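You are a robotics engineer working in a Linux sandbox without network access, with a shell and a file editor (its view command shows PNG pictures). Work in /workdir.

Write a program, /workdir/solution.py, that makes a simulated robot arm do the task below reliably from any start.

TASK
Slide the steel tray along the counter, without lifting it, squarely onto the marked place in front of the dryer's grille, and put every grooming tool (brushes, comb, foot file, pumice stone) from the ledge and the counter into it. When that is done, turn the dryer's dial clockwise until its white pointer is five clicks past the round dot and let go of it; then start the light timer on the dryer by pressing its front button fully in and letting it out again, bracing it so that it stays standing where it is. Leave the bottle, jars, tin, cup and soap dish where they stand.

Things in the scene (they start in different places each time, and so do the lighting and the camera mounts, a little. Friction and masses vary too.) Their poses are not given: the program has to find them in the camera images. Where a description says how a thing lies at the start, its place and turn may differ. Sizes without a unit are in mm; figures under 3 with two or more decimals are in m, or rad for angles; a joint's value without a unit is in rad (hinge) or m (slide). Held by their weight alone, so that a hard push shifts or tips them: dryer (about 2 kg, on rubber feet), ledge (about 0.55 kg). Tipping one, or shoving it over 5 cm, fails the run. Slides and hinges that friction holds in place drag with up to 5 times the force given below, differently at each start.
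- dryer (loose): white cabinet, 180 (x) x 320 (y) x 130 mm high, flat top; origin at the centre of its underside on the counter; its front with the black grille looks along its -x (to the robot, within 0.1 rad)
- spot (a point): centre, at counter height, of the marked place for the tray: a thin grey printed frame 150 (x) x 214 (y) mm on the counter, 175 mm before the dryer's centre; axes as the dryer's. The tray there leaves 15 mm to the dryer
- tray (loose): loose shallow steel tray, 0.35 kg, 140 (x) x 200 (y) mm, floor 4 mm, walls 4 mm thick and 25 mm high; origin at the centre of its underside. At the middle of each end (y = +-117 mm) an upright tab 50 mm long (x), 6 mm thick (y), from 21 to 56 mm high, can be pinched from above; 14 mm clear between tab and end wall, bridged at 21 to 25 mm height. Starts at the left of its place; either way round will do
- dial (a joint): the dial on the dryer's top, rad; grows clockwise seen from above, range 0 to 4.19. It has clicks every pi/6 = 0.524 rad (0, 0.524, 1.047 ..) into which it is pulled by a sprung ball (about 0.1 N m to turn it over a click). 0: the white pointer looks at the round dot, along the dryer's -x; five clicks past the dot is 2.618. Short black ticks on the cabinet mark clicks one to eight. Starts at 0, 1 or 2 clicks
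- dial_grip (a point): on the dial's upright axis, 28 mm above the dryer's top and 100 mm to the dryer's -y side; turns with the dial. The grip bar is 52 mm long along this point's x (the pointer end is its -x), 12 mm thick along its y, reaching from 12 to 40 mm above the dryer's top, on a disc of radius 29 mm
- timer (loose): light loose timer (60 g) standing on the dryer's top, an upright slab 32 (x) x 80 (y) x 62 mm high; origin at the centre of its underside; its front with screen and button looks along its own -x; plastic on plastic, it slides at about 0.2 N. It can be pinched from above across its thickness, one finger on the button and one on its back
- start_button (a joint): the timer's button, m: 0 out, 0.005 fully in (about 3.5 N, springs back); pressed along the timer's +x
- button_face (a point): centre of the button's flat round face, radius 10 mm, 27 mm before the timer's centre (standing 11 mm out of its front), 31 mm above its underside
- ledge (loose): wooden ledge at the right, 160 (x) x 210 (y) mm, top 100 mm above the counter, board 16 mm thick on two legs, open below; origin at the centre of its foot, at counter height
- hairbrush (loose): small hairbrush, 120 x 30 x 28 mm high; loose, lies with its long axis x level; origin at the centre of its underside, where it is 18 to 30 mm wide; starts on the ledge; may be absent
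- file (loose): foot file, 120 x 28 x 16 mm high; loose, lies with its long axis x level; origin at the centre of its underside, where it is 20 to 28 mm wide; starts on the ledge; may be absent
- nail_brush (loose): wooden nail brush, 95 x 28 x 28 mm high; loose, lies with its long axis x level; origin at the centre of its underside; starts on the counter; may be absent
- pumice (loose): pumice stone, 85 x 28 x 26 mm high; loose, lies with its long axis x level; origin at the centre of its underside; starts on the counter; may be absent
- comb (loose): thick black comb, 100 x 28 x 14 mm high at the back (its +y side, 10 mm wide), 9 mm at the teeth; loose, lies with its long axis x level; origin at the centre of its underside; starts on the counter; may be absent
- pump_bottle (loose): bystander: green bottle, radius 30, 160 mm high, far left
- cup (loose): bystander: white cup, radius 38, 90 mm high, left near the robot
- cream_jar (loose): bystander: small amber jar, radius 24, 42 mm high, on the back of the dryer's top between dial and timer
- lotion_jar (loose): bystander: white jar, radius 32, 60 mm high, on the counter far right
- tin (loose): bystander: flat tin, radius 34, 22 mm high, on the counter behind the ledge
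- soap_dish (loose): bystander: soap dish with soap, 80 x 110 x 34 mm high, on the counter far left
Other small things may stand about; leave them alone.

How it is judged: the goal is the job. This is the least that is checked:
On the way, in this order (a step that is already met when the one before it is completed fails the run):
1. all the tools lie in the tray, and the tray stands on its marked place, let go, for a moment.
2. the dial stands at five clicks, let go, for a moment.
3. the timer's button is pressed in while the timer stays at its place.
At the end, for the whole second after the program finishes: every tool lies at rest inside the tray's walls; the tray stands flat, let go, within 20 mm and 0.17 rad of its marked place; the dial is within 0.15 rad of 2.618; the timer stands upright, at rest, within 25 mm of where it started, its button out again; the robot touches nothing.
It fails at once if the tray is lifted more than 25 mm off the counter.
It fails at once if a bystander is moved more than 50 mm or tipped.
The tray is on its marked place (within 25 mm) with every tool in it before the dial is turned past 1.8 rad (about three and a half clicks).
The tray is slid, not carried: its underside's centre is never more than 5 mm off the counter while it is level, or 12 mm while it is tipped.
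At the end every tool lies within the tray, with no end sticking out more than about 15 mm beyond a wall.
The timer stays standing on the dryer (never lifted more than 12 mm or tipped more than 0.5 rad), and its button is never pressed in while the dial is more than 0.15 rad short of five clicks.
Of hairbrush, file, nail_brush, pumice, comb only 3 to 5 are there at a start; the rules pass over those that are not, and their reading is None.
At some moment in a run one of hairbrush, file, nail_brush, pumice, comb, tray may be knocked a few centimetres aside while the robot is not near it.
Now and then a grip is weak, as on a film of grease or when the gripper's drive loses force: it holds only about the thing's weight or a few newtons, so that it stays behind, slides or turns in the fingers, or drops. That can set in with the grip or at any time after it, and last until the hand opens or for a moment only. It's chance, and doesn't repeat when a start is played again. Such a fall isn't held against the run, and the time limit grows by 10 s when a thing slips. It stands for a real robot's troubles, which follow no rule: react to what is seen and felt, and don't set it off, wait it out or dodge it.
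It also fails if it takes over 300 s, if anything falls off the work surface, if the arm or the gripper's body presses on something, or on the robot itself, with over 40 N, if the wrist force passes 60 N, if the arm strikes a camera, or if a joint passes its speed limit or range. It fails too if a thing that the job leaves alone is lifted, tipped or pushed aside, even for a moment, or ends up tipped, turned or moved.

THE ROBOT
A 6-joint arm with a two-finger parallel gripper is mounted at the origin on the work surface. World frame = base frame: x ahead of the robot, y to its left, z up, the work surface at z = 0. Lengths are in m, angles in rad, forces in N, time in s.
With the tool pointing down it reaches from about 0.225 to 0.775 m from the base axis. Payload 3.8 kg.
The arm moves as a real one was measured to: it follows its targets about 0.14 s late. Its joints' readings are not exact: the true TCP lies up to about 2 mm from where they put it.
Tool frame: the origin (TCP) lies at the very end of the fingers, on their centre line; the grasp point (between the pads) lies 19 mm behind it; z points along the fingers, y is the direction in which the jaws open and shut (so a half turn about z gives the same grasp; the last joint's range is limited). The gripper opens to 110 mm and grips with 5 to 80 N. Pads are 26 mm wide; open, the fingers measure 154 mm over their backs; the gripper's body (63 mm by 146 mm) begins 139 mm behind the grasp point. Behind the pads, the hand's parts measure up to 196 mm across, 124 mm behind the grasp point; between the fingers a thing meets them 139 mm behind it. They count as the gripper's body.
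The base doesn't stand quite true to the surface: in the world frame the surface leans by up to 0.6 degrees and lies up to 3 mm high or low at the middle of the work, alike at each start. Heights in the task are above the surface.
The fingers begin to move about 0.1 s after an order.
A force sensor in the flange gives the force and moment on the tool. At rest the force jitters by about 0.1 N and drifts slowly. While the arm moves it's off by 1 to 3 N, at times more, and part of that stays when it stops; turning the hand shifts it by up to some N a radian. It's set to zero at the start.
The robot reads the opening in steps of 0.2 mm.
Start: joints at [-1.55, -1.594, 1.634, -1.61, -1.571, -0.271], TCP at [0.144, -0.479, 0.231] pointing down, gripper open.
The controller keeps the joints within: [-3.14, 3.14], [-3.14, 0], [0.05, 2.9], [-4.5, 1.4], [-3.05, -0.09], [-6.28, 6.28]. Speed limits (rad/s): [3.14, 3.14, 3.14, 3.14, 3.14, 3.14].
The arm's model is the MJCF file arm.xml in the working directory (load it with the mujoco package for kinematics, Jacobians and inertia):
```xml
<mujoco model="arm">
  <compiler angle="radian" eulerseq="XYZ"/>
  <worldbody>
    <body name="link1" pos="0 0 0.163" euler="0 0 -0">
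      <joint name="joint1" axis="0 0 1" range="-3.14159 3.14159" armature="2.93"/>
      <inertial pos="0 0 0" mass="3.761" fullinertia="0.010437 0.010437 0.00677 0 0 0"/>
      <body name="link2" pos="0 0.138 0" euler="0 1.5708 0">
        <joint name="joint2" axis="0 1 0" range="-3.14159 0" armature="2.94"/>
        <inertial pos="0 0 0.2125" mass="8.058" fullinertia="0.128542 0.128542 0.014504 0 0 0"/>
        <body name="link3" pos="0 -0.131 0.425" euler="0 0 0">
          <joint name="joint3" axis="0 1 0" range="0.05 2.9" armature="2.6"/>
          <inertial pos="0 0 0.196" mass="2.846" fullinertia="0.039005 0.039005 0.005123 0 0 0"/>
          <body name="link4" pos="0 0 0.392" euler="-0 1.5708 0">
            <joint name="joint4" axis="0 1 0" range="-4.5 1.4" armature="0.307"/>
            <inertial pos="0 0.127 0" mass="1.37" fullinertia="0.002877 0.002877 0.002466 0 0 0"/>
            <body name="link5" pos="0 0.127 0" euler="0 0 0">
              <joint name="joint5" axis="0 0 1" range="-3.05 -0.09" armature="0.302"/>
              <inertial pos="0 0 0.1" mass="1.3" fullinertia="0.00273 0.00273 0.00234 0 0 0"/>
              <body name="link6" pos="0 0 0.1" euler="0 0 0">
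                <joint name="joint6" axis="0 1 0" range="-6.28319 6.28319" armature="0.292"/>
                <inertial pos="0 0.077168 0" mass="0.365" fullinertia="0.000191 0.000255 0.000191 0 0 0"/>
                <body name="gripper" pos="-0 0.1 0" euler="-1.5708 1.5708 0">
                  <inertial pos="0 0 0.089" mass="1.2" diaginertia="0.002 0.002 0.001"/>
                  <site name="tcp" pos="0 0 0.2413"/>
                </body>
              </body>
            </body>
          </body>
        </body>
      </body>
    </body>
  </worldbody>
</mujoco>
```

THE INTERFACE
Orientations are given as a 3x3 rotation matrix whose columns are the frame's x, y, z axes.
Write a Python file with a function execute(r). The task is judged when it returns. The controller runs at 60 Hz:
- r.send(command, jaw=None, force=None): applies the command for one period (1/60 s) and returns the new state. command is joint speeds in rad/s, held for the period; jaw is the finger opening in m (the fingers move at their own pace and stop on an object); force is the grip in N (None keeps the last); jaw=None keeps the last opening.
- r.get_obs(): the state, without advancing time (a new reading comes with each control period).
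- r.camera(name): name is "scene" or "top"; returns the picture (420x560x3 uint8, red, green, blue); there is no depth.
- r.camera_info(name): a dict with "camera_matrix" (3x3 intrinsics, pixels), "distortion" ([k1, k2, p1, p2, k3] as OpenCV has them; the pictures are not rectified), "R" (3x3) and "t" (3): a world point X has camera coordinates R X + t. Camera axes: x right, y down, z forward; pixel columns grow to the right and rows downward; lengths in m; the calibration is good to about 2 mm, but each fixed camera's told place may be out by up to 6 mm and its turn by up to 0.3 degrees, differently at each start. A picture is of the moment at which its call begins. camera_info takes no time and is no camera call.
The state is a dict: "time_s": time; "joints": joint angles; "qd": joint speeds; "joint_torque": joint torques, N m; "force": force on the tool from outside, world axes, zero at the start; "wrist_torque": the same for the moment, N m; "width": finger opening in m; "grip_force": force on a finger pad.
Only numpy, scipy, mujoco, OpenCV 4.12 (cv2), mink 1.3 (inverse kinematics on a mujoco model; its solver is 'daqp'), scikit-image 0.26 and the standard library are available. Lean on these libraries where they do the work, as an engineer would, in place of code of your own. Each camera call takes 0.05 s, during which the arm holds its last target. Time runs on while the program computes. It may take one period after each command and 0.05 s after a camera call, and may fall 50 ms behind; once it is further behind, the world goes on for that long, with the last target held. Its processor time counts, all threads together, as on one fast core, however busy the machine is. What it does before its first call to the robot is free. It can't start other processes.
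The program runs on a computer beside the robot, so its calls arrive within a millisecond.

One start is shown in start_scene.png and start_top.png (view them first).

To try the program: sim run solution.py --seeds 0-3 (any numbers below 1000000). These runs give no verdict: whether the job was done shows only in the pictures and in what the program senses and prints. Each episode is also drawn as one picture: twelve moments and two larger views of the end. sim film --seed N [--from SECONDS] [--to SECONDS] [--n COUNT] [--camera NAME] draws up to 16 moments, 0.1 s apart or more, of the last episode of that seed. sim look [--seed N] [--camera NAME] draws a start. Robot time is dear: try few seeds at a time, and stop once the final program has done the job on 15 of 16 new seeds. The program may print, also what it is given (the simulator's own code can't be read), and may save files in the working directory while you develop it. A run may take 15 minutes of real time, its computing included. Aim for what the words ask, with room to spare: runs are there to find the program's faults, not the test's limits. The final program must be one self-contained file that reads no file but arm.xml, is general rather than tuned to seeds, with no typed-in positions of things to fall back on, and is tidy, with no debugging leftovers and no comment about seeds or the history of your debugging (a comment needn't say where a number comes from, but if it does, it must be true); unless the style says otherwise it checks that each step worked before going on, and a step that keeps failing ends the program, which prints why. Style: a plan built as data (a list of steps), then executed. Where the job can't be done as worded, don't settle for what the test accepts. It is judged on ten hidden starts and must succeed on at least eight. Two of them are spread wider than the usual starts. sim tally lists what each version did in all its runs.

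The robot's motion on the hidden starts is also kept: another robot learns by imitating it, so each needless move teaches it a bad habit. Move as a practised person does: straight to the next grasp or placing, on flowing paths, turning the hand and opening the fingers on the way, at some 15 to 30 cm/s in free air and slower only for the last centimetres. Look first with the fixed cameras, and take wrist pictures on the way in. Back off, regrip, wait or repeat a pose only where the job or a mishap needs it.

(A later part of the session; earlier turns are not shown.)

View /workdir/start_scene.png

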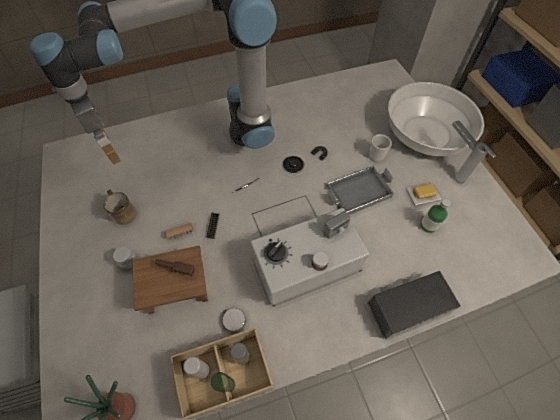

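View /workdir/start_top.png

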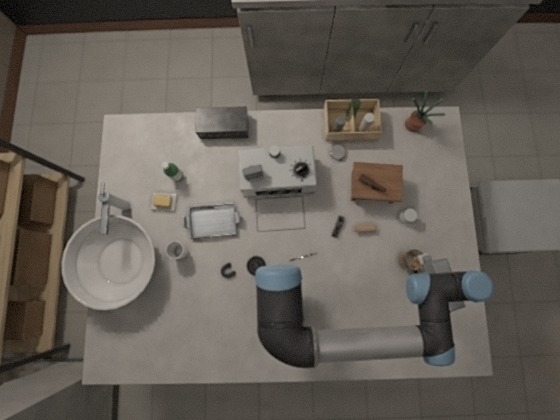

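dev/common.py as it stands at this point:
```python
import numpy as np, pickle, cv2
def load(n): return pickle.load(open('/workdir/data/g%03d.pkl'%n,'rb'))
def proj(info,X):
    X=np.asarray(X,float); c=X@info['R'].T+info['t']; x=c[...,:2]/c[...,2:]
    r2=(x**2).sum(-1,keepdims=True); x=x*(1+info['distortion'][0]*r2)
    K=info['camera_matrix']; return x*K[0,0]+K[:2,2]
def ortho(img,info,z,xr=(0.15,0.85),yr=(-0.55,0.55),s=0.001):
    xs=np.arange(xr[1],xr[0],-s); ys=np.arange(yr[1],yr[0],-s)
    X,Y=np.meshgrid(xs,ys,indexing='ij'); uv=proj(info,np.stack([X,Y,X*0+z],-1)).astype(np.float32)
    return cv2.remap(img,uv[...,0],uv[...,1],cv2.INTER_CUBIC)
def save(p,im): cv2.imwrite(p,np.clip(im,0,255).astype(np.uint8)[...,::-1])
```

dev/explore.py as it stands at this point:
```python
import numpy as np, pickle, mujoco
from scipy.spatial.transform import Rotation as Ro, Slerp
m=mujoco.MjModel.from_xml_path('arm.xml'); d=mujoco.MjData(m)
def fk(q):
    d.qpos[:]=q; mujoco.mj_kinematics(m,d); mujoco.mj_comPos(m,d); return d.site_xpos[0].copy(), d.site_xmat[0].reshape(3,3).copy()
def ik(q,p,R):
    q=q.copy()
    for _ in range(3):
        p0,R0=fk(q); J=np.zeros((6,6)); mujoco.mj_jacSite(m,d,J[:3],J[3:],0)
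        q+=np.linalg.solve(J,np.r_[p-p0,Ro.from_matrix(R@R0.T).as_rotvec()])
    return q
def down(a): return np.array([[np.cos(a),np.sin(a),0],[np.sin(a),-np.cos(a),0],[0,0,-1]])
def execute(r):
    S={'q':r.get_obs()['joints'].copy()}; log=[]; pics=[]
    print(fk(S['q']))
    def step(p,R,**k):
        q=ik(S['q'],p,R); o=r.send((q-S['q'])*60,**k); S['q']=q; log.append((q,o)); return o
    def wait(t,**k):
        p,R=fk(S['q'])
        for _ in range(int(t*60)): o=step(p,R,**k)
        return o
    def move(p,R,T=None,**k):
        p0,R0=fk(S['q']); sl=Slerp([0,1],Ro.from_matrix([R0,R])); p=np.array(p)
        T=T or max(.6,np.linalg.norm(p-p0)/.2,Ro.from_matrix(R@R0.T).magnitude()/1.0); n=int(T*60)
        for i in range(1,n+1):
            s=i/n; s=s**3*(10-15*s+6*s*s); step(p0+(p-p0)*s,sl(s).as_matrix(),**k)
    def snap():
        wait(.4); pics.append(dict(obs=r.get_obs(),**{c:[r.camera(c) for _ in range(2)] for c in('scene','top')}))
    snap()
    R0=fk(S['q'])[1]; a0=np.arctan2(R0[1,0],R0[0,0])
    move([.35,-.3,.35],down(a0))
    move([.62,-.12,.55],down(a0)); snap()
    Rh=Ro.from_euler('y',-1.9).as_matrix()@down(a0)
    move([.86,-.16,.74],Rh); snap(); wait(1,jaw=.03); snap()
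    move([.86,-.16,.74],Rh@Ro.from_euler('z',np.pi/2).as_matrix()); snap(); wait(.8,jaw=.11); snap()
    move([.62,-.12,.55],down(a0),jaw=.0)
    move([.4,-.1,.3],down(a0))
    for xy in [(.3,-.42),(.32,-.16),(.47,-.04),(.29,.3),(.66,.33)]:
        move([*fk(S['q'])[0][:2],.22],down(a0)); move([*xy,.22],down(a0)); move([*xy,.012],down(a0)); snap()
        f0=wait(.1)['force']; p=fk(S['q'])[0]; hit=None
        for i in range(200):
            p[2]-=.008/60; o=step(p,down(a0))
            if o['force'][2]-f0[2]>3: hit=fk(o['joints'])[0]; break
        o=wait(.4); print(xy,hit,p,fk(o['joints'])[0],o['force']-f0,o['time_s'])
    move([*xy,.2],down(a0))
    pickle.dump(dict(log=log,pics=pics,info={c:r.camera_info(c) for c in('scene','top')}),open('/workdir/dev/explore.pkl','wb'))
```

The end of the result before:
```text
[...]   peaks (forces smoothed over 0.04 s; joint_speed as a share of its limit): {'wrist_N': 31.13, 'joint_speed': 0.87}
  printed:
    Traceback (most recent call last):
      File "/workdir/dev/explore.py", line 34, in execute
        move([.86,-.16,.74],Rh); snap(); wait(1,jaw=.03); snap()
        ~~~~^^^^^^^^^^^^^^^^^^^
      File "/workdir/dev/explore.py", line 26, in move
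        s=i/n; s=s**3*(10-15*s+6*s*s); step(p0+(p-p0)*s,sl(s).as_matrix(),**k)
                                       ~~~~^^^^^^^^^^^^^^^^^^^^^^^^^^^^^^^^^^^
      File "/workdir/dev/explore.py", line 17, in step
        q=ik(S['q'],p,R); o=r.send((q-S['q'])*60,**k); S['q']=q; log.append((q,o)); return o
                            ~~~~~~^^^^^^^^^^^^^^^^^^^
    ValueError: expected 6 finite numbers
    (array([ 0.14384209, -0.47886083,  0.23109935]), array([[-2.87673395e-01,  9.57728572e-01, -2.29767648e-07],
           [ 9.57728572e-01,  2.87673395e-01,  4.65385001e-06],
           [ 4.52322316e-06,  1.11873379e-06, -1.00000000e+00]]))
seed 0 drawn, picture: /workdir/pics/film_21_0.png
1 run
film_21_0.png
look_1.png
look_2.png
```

```bash
cd /workdir; cat > dev/fake.py <<'E'
import numpy as np
class Fake:
    def __init__(s): s.q=np.array([-1.55,-1.594,1.634,-1.61,-1.571,-.271]); s.t=0; s.Q=[]; s.V=[]
    def get_obs(s): return dict(joints=s.q.copy(),force=np.zeros(3),time_s=s.t,width=.1)
    def send(s,v,**k): s.q=s.q+v/60; s.t+=1/60; s.Q.append(s.q); s.V.append(v); return s.get_obs()
    def camera(s,c): return 0
    def camera_info(s,c): return 0
E
python - <<'E'
import re
s=open('dev/explore.py').read()
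s=s.replace("""    Rh=Ro.from_euler('y',-1.9).as_matrix()@down(a0)
    move([.86,-.16,.74],Rh)""","""    Rh=Ro.from_euler('y',-1.2).as_matrix()@down(a0)
    move([.84,-.13,.62],Rh)""").replace("[.86,-.16,.74]","[.84,-.13,.62]").replace("move([.62,-.12,.55],down(a0)); snap()","move([.58,-.12,.42],down(a0)); snap()").replace("[.62,-.12,.55]","[.58,-.12,.42]")
open('dev/explore.py','w').write(s)
import sys; sys.path.insert(0,'dev')
import explore,fake,numpy as np
f=fake.Fake(); explore.execute(f); print(np.min(f.Q,0),np.max(f.Q,0),np.abs(f.V).max(0),f.t)
E
```

View /workdir/pics/film_21_0.png

```text
(array([ 0.14391619, -0.4786635 ,  0.23082812]), array([[-2.87669551e-01,  9.57729702e-01, -2.16823468e-04],
       [ 9.57729368e-01,  2.87669632e-01,  8.00320639e-04],
       [ 8.28864375e-04,  2.25696757e-05, -9.99999656e-01]]))
(0.3, -0.42) None [ 0.3        -0.42       -0.01466667] [ 0.3        -0.42       -0.01466667] [0. 0. 0.] 20.88333333333343
(0.32, -0.16) None [ 0.32       -0.16       -0.01466667] [ 0.32       -0.16       -0.01466667] [0. 0. 0.] 28.616666666666323
(0.47, -0.04) None [ 0.47       -0.04       -0.01466667] [ 0.47       -0.04       -0.01466667] [0. 0. 0.] 35.99999999999924
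(0.29, 0.3) None [ 0.29        0.3        -0.01466667] [ 0.29        0.3        -0.01466667] [0. 0. 0.] 44.349999999998765
(0.66, 0.33) None [ 0.66        0.33       -0.01466667] [ 0.66        0.33       -0.01466667] [0. 0. 0.] 52.63333333333163
[-1.55       -1.95747132  0.62785201 -2.53253785 -1.571      -0.271     ] [ 0.47540392 -0.88272577  2.43680451 -1.04374555 -0.92176953  2.65620866] [0.95888528 0.93010355 1.56797112 2.20615366 0.99603199 2.26894087] 53.699999999998234
```

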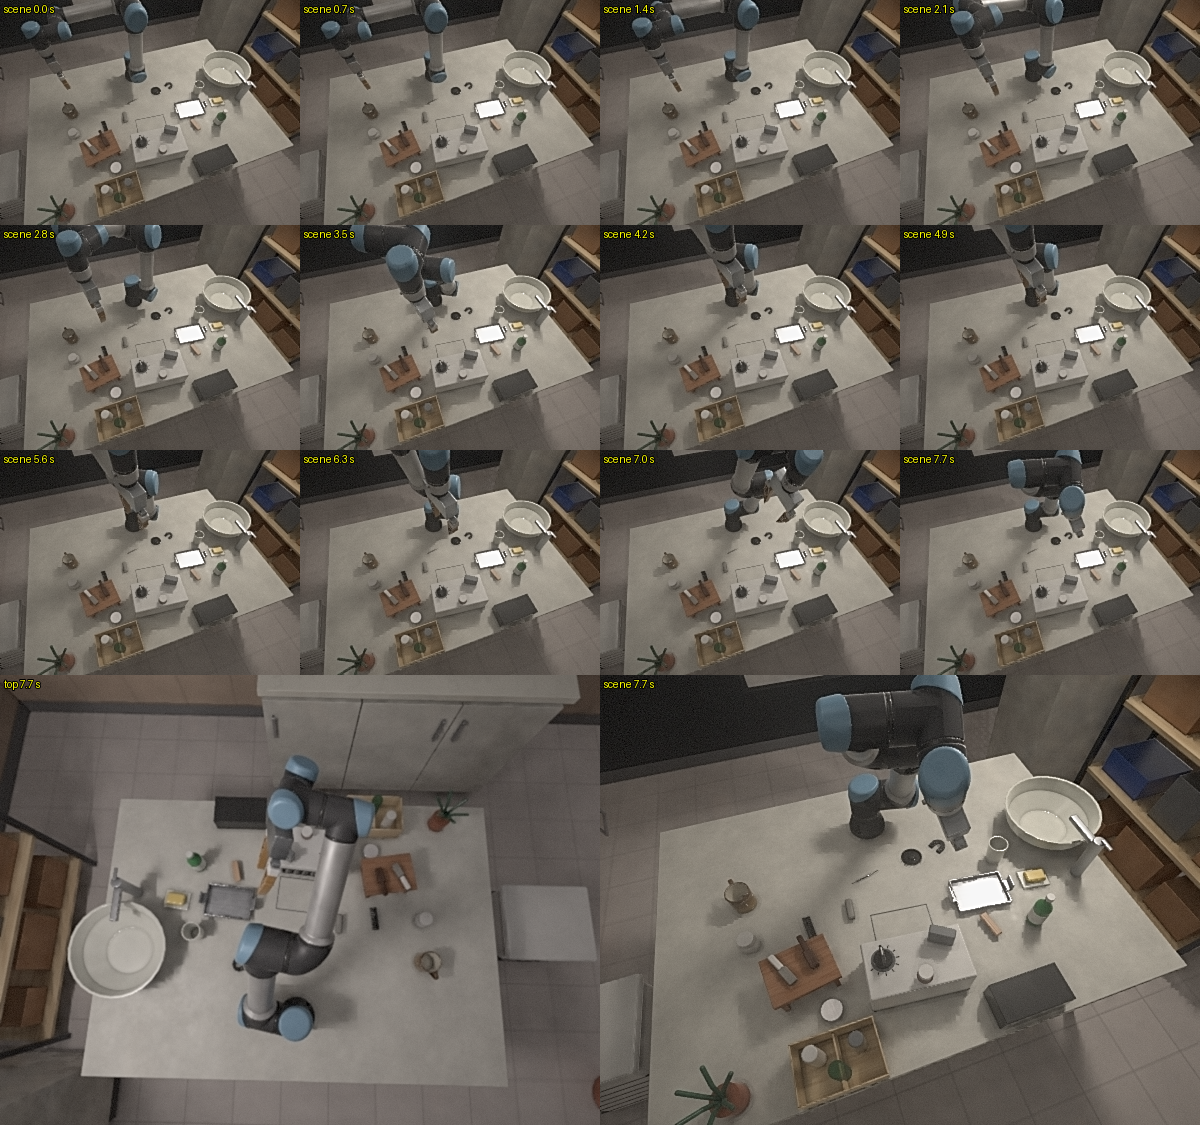

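```bash
cd /workdir; sed -i 's/\[(.3,-.42),(.32,-.16),(.47,-.04),(.29,.3),(.66,.33)\]/[(.29,-.34),(.47,-.04),(.29,.27),(.70,.29),(.62,-.55)]/' dev/explore.py; sed -i 's/(.62,-.55)\]/(.52,-.54)]/' dev/explore.py; sim run dev/explore.py --seeds 0; cd dev; python -c "
from common import *
import os; os.chdir('..'); import explore
d=pickle.load(open('dev/explore.pkl','rb'))
rows=[]
for c in ('scene','top'):
  ims=[]
  for p in d['pics'][1:6]:
    x,R=explore.fk(p['obs']['joints']); u=proj(d['info'][c],x-R[:,2]*.09)
    im=cv2.getRectSubPix(np.mean(p[c],0).astype(np.float32),(200,200),tuple(u)) if c=='scene' else cv2.getRectSubPix(np.mean(p[c],0).astype(np.float32),(120,120),tuple(u))
    ims.append(cv2.resize(im,(600,600),interpolation=cv2.INTER_CUBIC)*1.4)
  rows+=ims
rows+=[rows[0]*0]*2
save('/tmp/a.png',np.vstack([np.hstack(rows[i:i+3]) for i in range(0,12,3)]))
"
```

View /tmp/a.png

```text
seed 0: ran (52.83 s, 0.08 s of it while the program computed)
  peaks (forces smoothed over 0.04 s; joint_speed as a share of its limit): {'wrist_N': 16.55, 'joint_speed': 0.69}
  printed:
    (array([ 0.14384209, -0.47886083,  0.23109935]), array([[-2.87673395e-01,  9.57728572e-01, -2.29767648e-07],
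           [ 9.57728572e-01,  2.87673395e-01,  4.65385001e-06],
           [ 4.52322316e-06,  1.11873379e-06, -1.00000000e+00]]))
    (0.29, -0.34) [ 0.29002135 -0.34004562 -0.00170121] [ 0.29   -0.34   -0.0028] [ 0.29012113 -0.3402622  -0.00229035] [-1.66375813  4.51220566 14.54975378] 20.45
    (0.47, -0.04) [ 0.47007407 -0.04002393 -0.00166449] [ 0.47   -0.04   -0.0028] [ 0.47029659 -0.04010535 -0.00220227] [-4.87809212  0.95018559 14.41412688] 27.2667
    (0.29, 0.27) [ 0.2900514   0.27002585 -0.00289809] [ 0.29   0.27  -0.004] [ 0.29028096  0.27013197 -0.00352738] [-5.42003251 -2.535829   16.11618301] 34.2833
    (0.7, 0.29) [ 0.70004841  0.29001461 -0.00085492] [ 0.7    0.29  -0.002] [ 0.70021805  0.29005818 -0.00119828] [-3.4347494  -0.52682023  8.20290918] 41.3333
    (0.52, -0.54) [ 5.20032796e-01 -5.40050378e-01 -3.32292227e-05] [ 0.52   -0.54   -0.0012] [ 5.20142298e-01 -5.40188075e-01 -3.68115251e-04] [-1.93724523  2.35675288  8.30864681] 50.45
seed 0 drawn, picture: /workdir/pics/film_22_0.png
1 run
Traceback (most recent call last):
  File "<string>", line 3, in <module>
    import os; os.chdir('..'); import explore
                               ^^^^^^^^^^^^^^
ModuleNotFoundError: No module named 'explore'
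```

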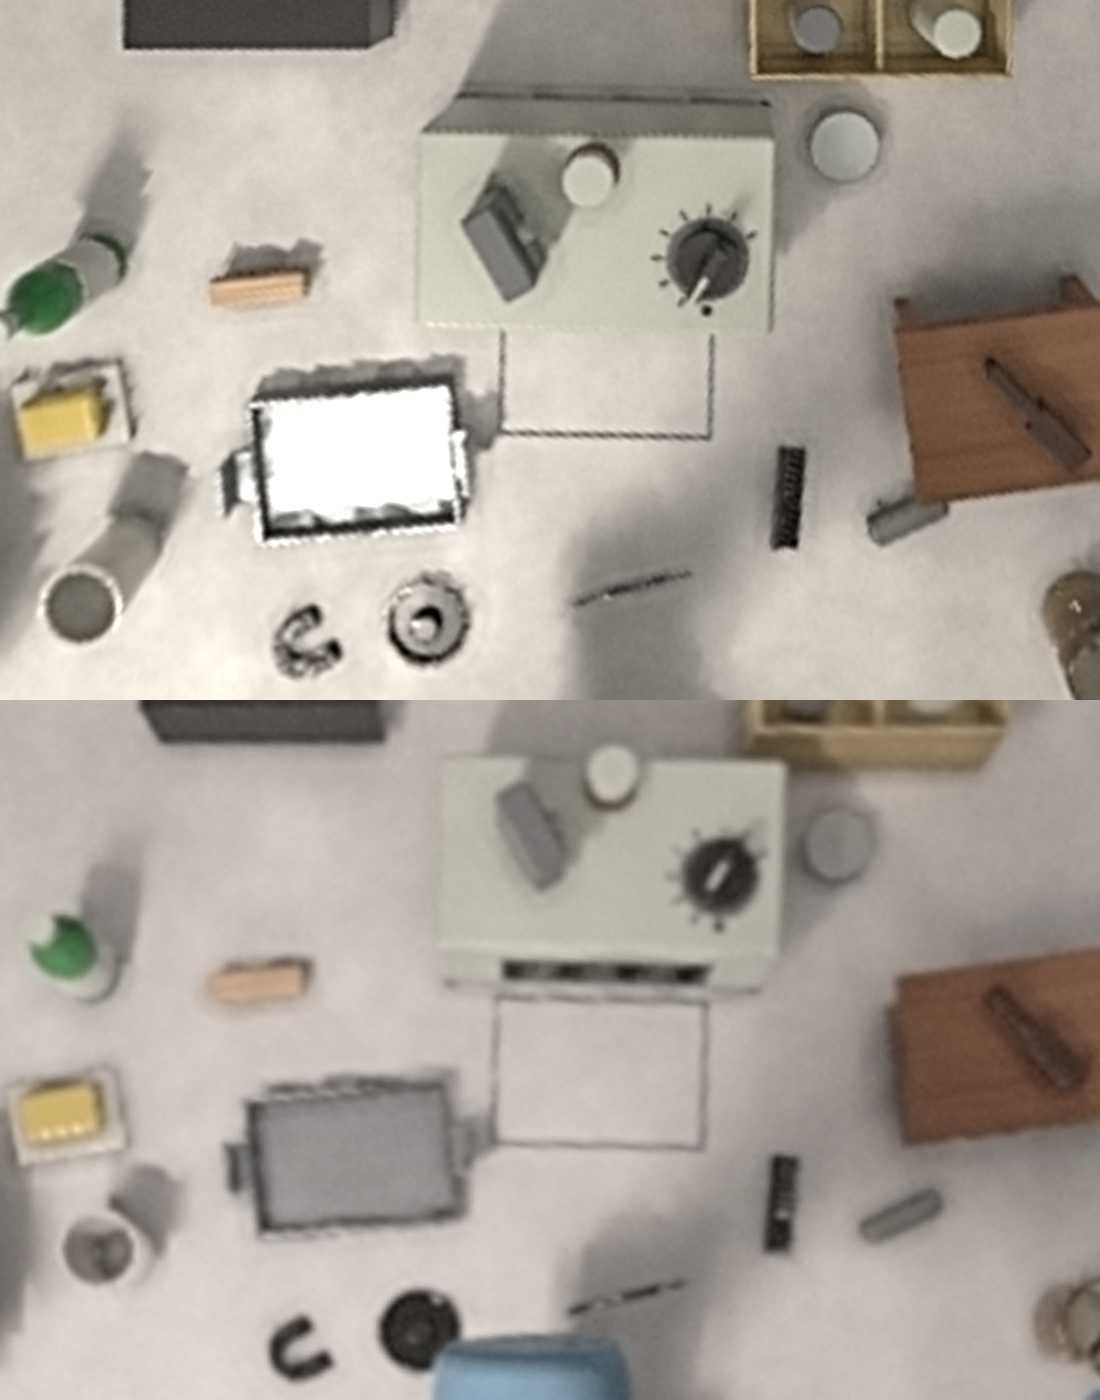

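```bash
cd /workdir; export PYTHONPATH=/workdir/dev:/workdir; python -c "
from common import *
import explore
d=pickle.load(open('dev/explore.pkl','rb'))
rows=[]
for c in ('scene','top'):
  ims=[]
  for p in d['pics'][1:6]:
    x,R=explore.fk(p['obs']['joints']); u=proj(d['info'][c],x-R[:,2]*.09)
    im=cv2.getRectSubPix(np.mean(p[c],0).astype(np.float32),(200,200),tuple(u)) if c=='scene' else cv2.getRectSubPix(np.mean(p[c],0).astype(np.float32),(120,120),tuple(u))
    ims.append(cv2.resize(im,(600,600),interpolation=cv2.INTER_CUBIC)*1.4)
  rows+=ims
rows+=[rows[0]*0]*2
save('/tmp/a.png',np.vstack([np.hstack(rows[i:i+3]) for i in range(0,12,3)]))
L=d['log']; t=np.array([o['time_s'] for q,o in L]); qc=np.array([q for q,o in L]); qa=np.array([o['joints'] for q,o in L]); w=np.array([o['width'] for q,o in L]); F=np.array([o['force'] for q,o in L])
for lag in np.arange(.09,.18,.01): print(lag,[np.abs(np.interp(t-lag,t,qc[:,j])-qa[:,j]).max().round(4) for j in range(6)])
i=np.argmax(w<.109); print(w[i-8:i+60].round(4)); print(F[::40].round(1))
print([p['obs']['width'] for p in d['pics']])
"
```

View /tmp/a.png

```text
Traceback (most recent call last):
  File "<string>", line 2, in <module>
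    from common import *
  File "/workdir/dev/common.py", line 1, in <module>
    import numpy as np, pickle, cv2
ModuleNotFoundError: No module named 'cv2'
```

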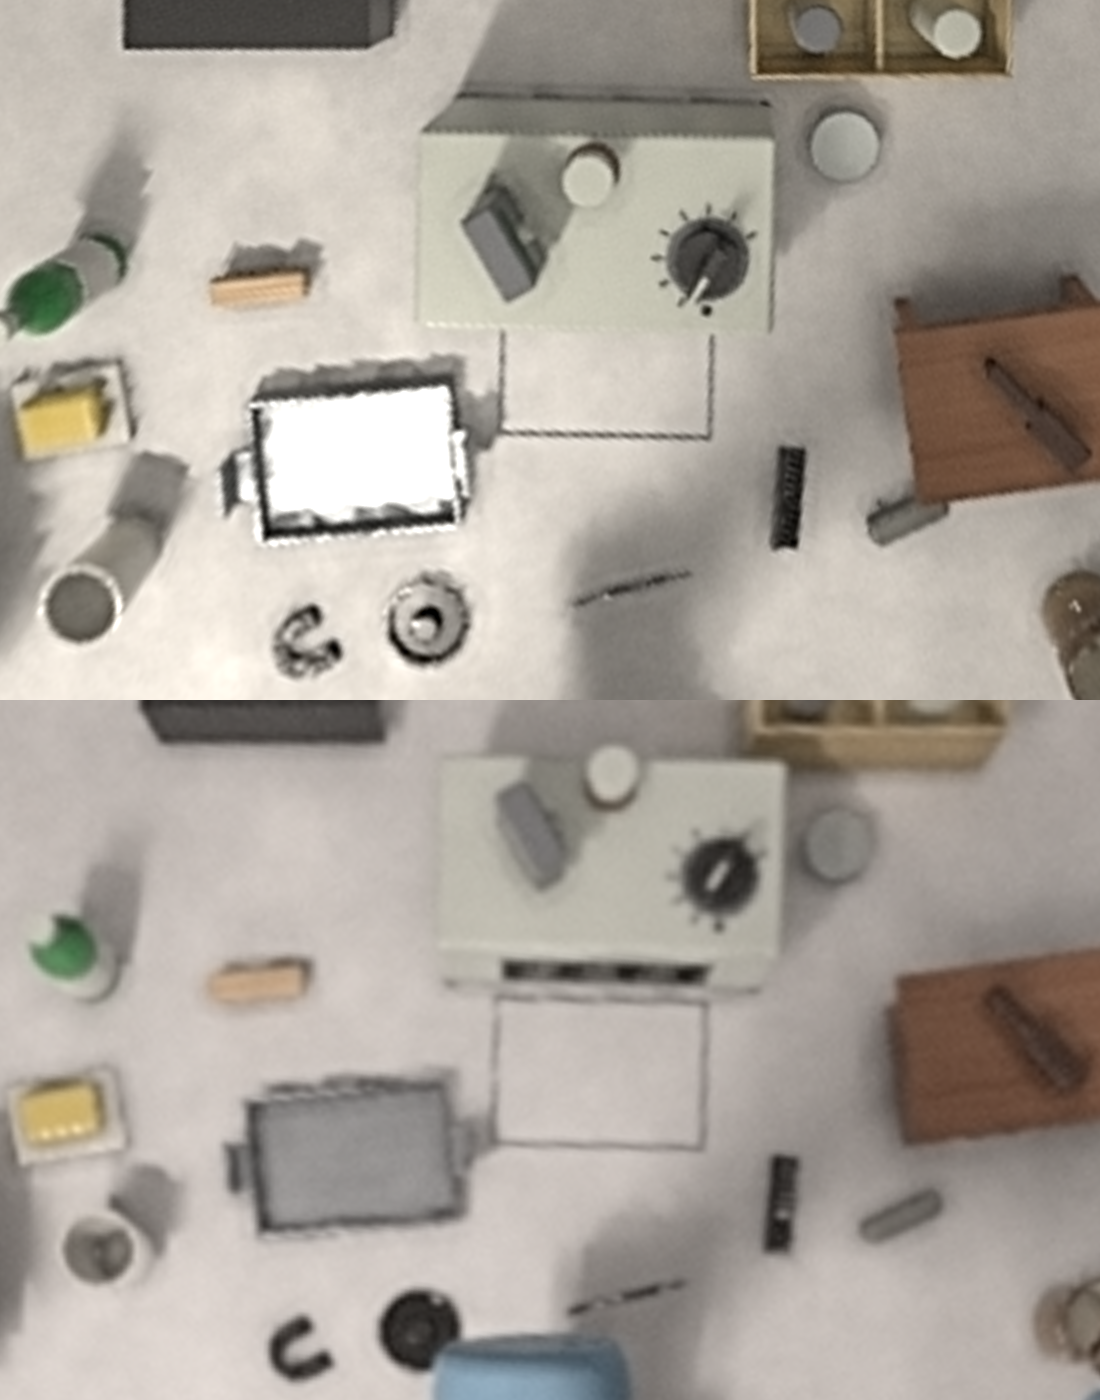

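```bash
cd /workdir; cat > dev/v1.py <<'E'
from common import *
import explore
d=pickle.load(open('dev/explore.pkl','rb'))
rows=[]
for c in ('scene','top'):
  ims=[]
  for p in d['pics'][1:6]:
    x,R=explore.fk(p['obs']['joints']); u=proj(d['info'][c],x-R[:,2]*.09)
    im=cv2.getRectSubPix(np.mean(p[c],0).astype(np.float32),(200,200),tuple(u)) if c=='scene' else cv2.getRectSubPix(np.mean(p[c],0).astype(np.float32),(120,120),tuple(u))
    ims.append(cv2.resize(im,(600,600),interpolation=cv2.INTER_CUBIC)*1.4)
  rows+=ims
rows+=[rows[0]*0]*2
save('/tmp/c.png',np.vstack([np.hstack(rows[i:i+3]) for i in range(0,12,3)]))
L=d['log']; t=np.array([o['time_s'] for q,o in L]); qc=np.array([q for q,o in L]); qa=np.array([o['joints'] for q,o in L]); w=np.array([o['width'] for q,o in L]); F=np.array([o['force'] for q,o in L])
for lag in np.arange(.09,.18,.01): print(lag,[float(np.abs(np.interp(t-lag,t,qc[:,j])-qa[:,j]).max().round(4)) for j in range(6)])
i=np.argmax(w<.109); print(w[i-8:i+60].round(4)); print(F[::40].round(1).tolist())
print([p['obs']['width'] for p in d['pics']])
E
python dev/v1.py
```

View /tmp/c.png

```text
0.09 [0.0377, 0.0381, 0.0637, 0.0898, 0.0406, 0.0927]
0.09999999999999999 [0.0288, 0.0293, 0.0491, 0.0694, 0.0312, 0.0714]
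0.10999999999999999 [0.0202, 0.0207, 0.0348, 0.0495, 0.0221, 0.0505]
0.11999999999999998 [0.012, 0.0128, 0.0217, 0.0313, 0.0136, 0.031]
0.12999999999999998 [0.0059, 0.0074, 0.014, 0.0165, 0.011, 0.0138]
0.13999999999999996 [0.0111, 0.013, 0.0238, 0.0289, 0.0157, 0.029]
0.14999999999999997 [0.0186, 0.0204, 0.0362, 0.0483, 0.0231, 0.049]
0.15999999999999998 [0.027, 0.0287, 0.0497, 0.0685, 0.0317, 0.0699]
0.16999999999999996 [0.0358, 0.0374, 0.0643, 0.0894, 0.0408, 0.0914]
[0.1105 0.1105 0.1105 0.1105 0.1105 0.1105 0.1105 0.1105 0.1088 0.1056
 0.1014 0.0963 0.0905 0.0846 0.0782 0.0716 0.065  0.0581 0.0513 0.0452
 0.0407 0.0375 0.0354 0.0337 0.0326 0.032  0.0313 0.0309 0.0307 0.0305
 0.0302 0.0302 0.0302 0.03   0.03   0.03   0.03   0.03   0.03   0.03
 0.03   0.03   0.03   0.03   0.03   0.03   0.03   0.03   0.03   0.03
 0.03   0.03   0.03   0.03   0.03   0.03   0.03   0.03   0.03   0.03
 0.03   0.03   0.03   0.03   0.03   0.03   0.03   0.03  ]
[[0.1, 0.1, 0.0], [-1.4, -1.0, -0.6], [-0.4, 0.9, -0.1], [-1.1, -0.0, -0.7], [-0.5, -1.5, -0.1], [0.2, 0.1, -0.7], [-1.2, 0.3, -1.1], [-0.7, 0.1, -0.8], [-0.1, -0.2, 2.3], [-0.6, 0.5, 1.6], [-0.5, 0.4, 1.6], [-0.7, 0.4, 1.6], [0.7, -1.8, 5.5], [2.3, -11.4, 9.4], [2.0, -12.2, 9.5], [2.0, -12.2, 9.4], [2.9, -11.9, 9.4], [4.6, -4.5, 8.7], [0.7, -0.1, 0.9], [0.4, -0.5, 0.5], [-0.9, 0.2, -0.9], [-0.0, 0.1, -0.8], [1.3, 1.2, -0.5], [-0.1, 0.7, -0.2], [-0.0, -0.4, -1.2], [-0.8, 0.5, -0.2], [-0.5, 0.1, 0.2], [-0.3, 0.0, 0.1], [-1.0, 2.3, 6.6], [-1.1, 0.1, -2.3], [0.0, 1.3, 1.5], [-0.4, -1.8, 0.4], [-0.7, 0.8, 0.7], [-0.5, 0.1, 0.2], [-0.6, 0.7, -1.4], [-0.5, 0.3, 0.4], [-0.0, -0.0, 0.4], [-0.4, 0.2, 0.3], [-4.1, 0.8, 11.5], [-0.3, 0.6, -1.8], [-0.8, 0.3, 1.0], [0.6, -0.3, 0.1], [-1.3, 2.2, -1.6], [0.2, 0.3, 0.5], [-0.7, -0.2, 0.9], [0.1, 0.1, 0.4], [-0.4, 0.5, 0.5], [-0.1, 0.4, 0.7], [0.3, 0.2, 0.6], [-0.2, 0.1, -0.7], [0.6, -2.0, 0.4], [-1.9, 0.3, -0.6], [0.2, -0.1, -0.5], [-0.7, 0.2, 0.2], [-0.5, 0.6, 1.7], [-0.3, 0.8, -0.9], [-0.4, 0.6,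 0.1], [-0.0, 0.4, 0.3], [0.1, 0.1, 0.8], [-3.6, -0.4, 8.2], [0.4, 0.6, -2.0], [0.3, 0.2, -0.4], [-0.2, 2.2, 0.1], [-0.5, 0.9, 0.1], [0.1, -0.4, -0.4], [0.3, -0.5, 0.0], [0.5, 0.1, -0.3], [-0.2, 0.4, -0.3], [0.5, 1.1, -0.6], [0.4, 0.4, 0.3], [0.1, 0.4, 0.4], [-0.1, 0.3, 0.2], [-2.0, 2.6, 8.2], [-2.0, 1.2, -2.7]]
[0.110547, 0.110547, 0.110547, 0.030033, 0.030033, 0.109908, 0.000426, 0.000426, 0.000426, 0.000426, 0.000426]
```

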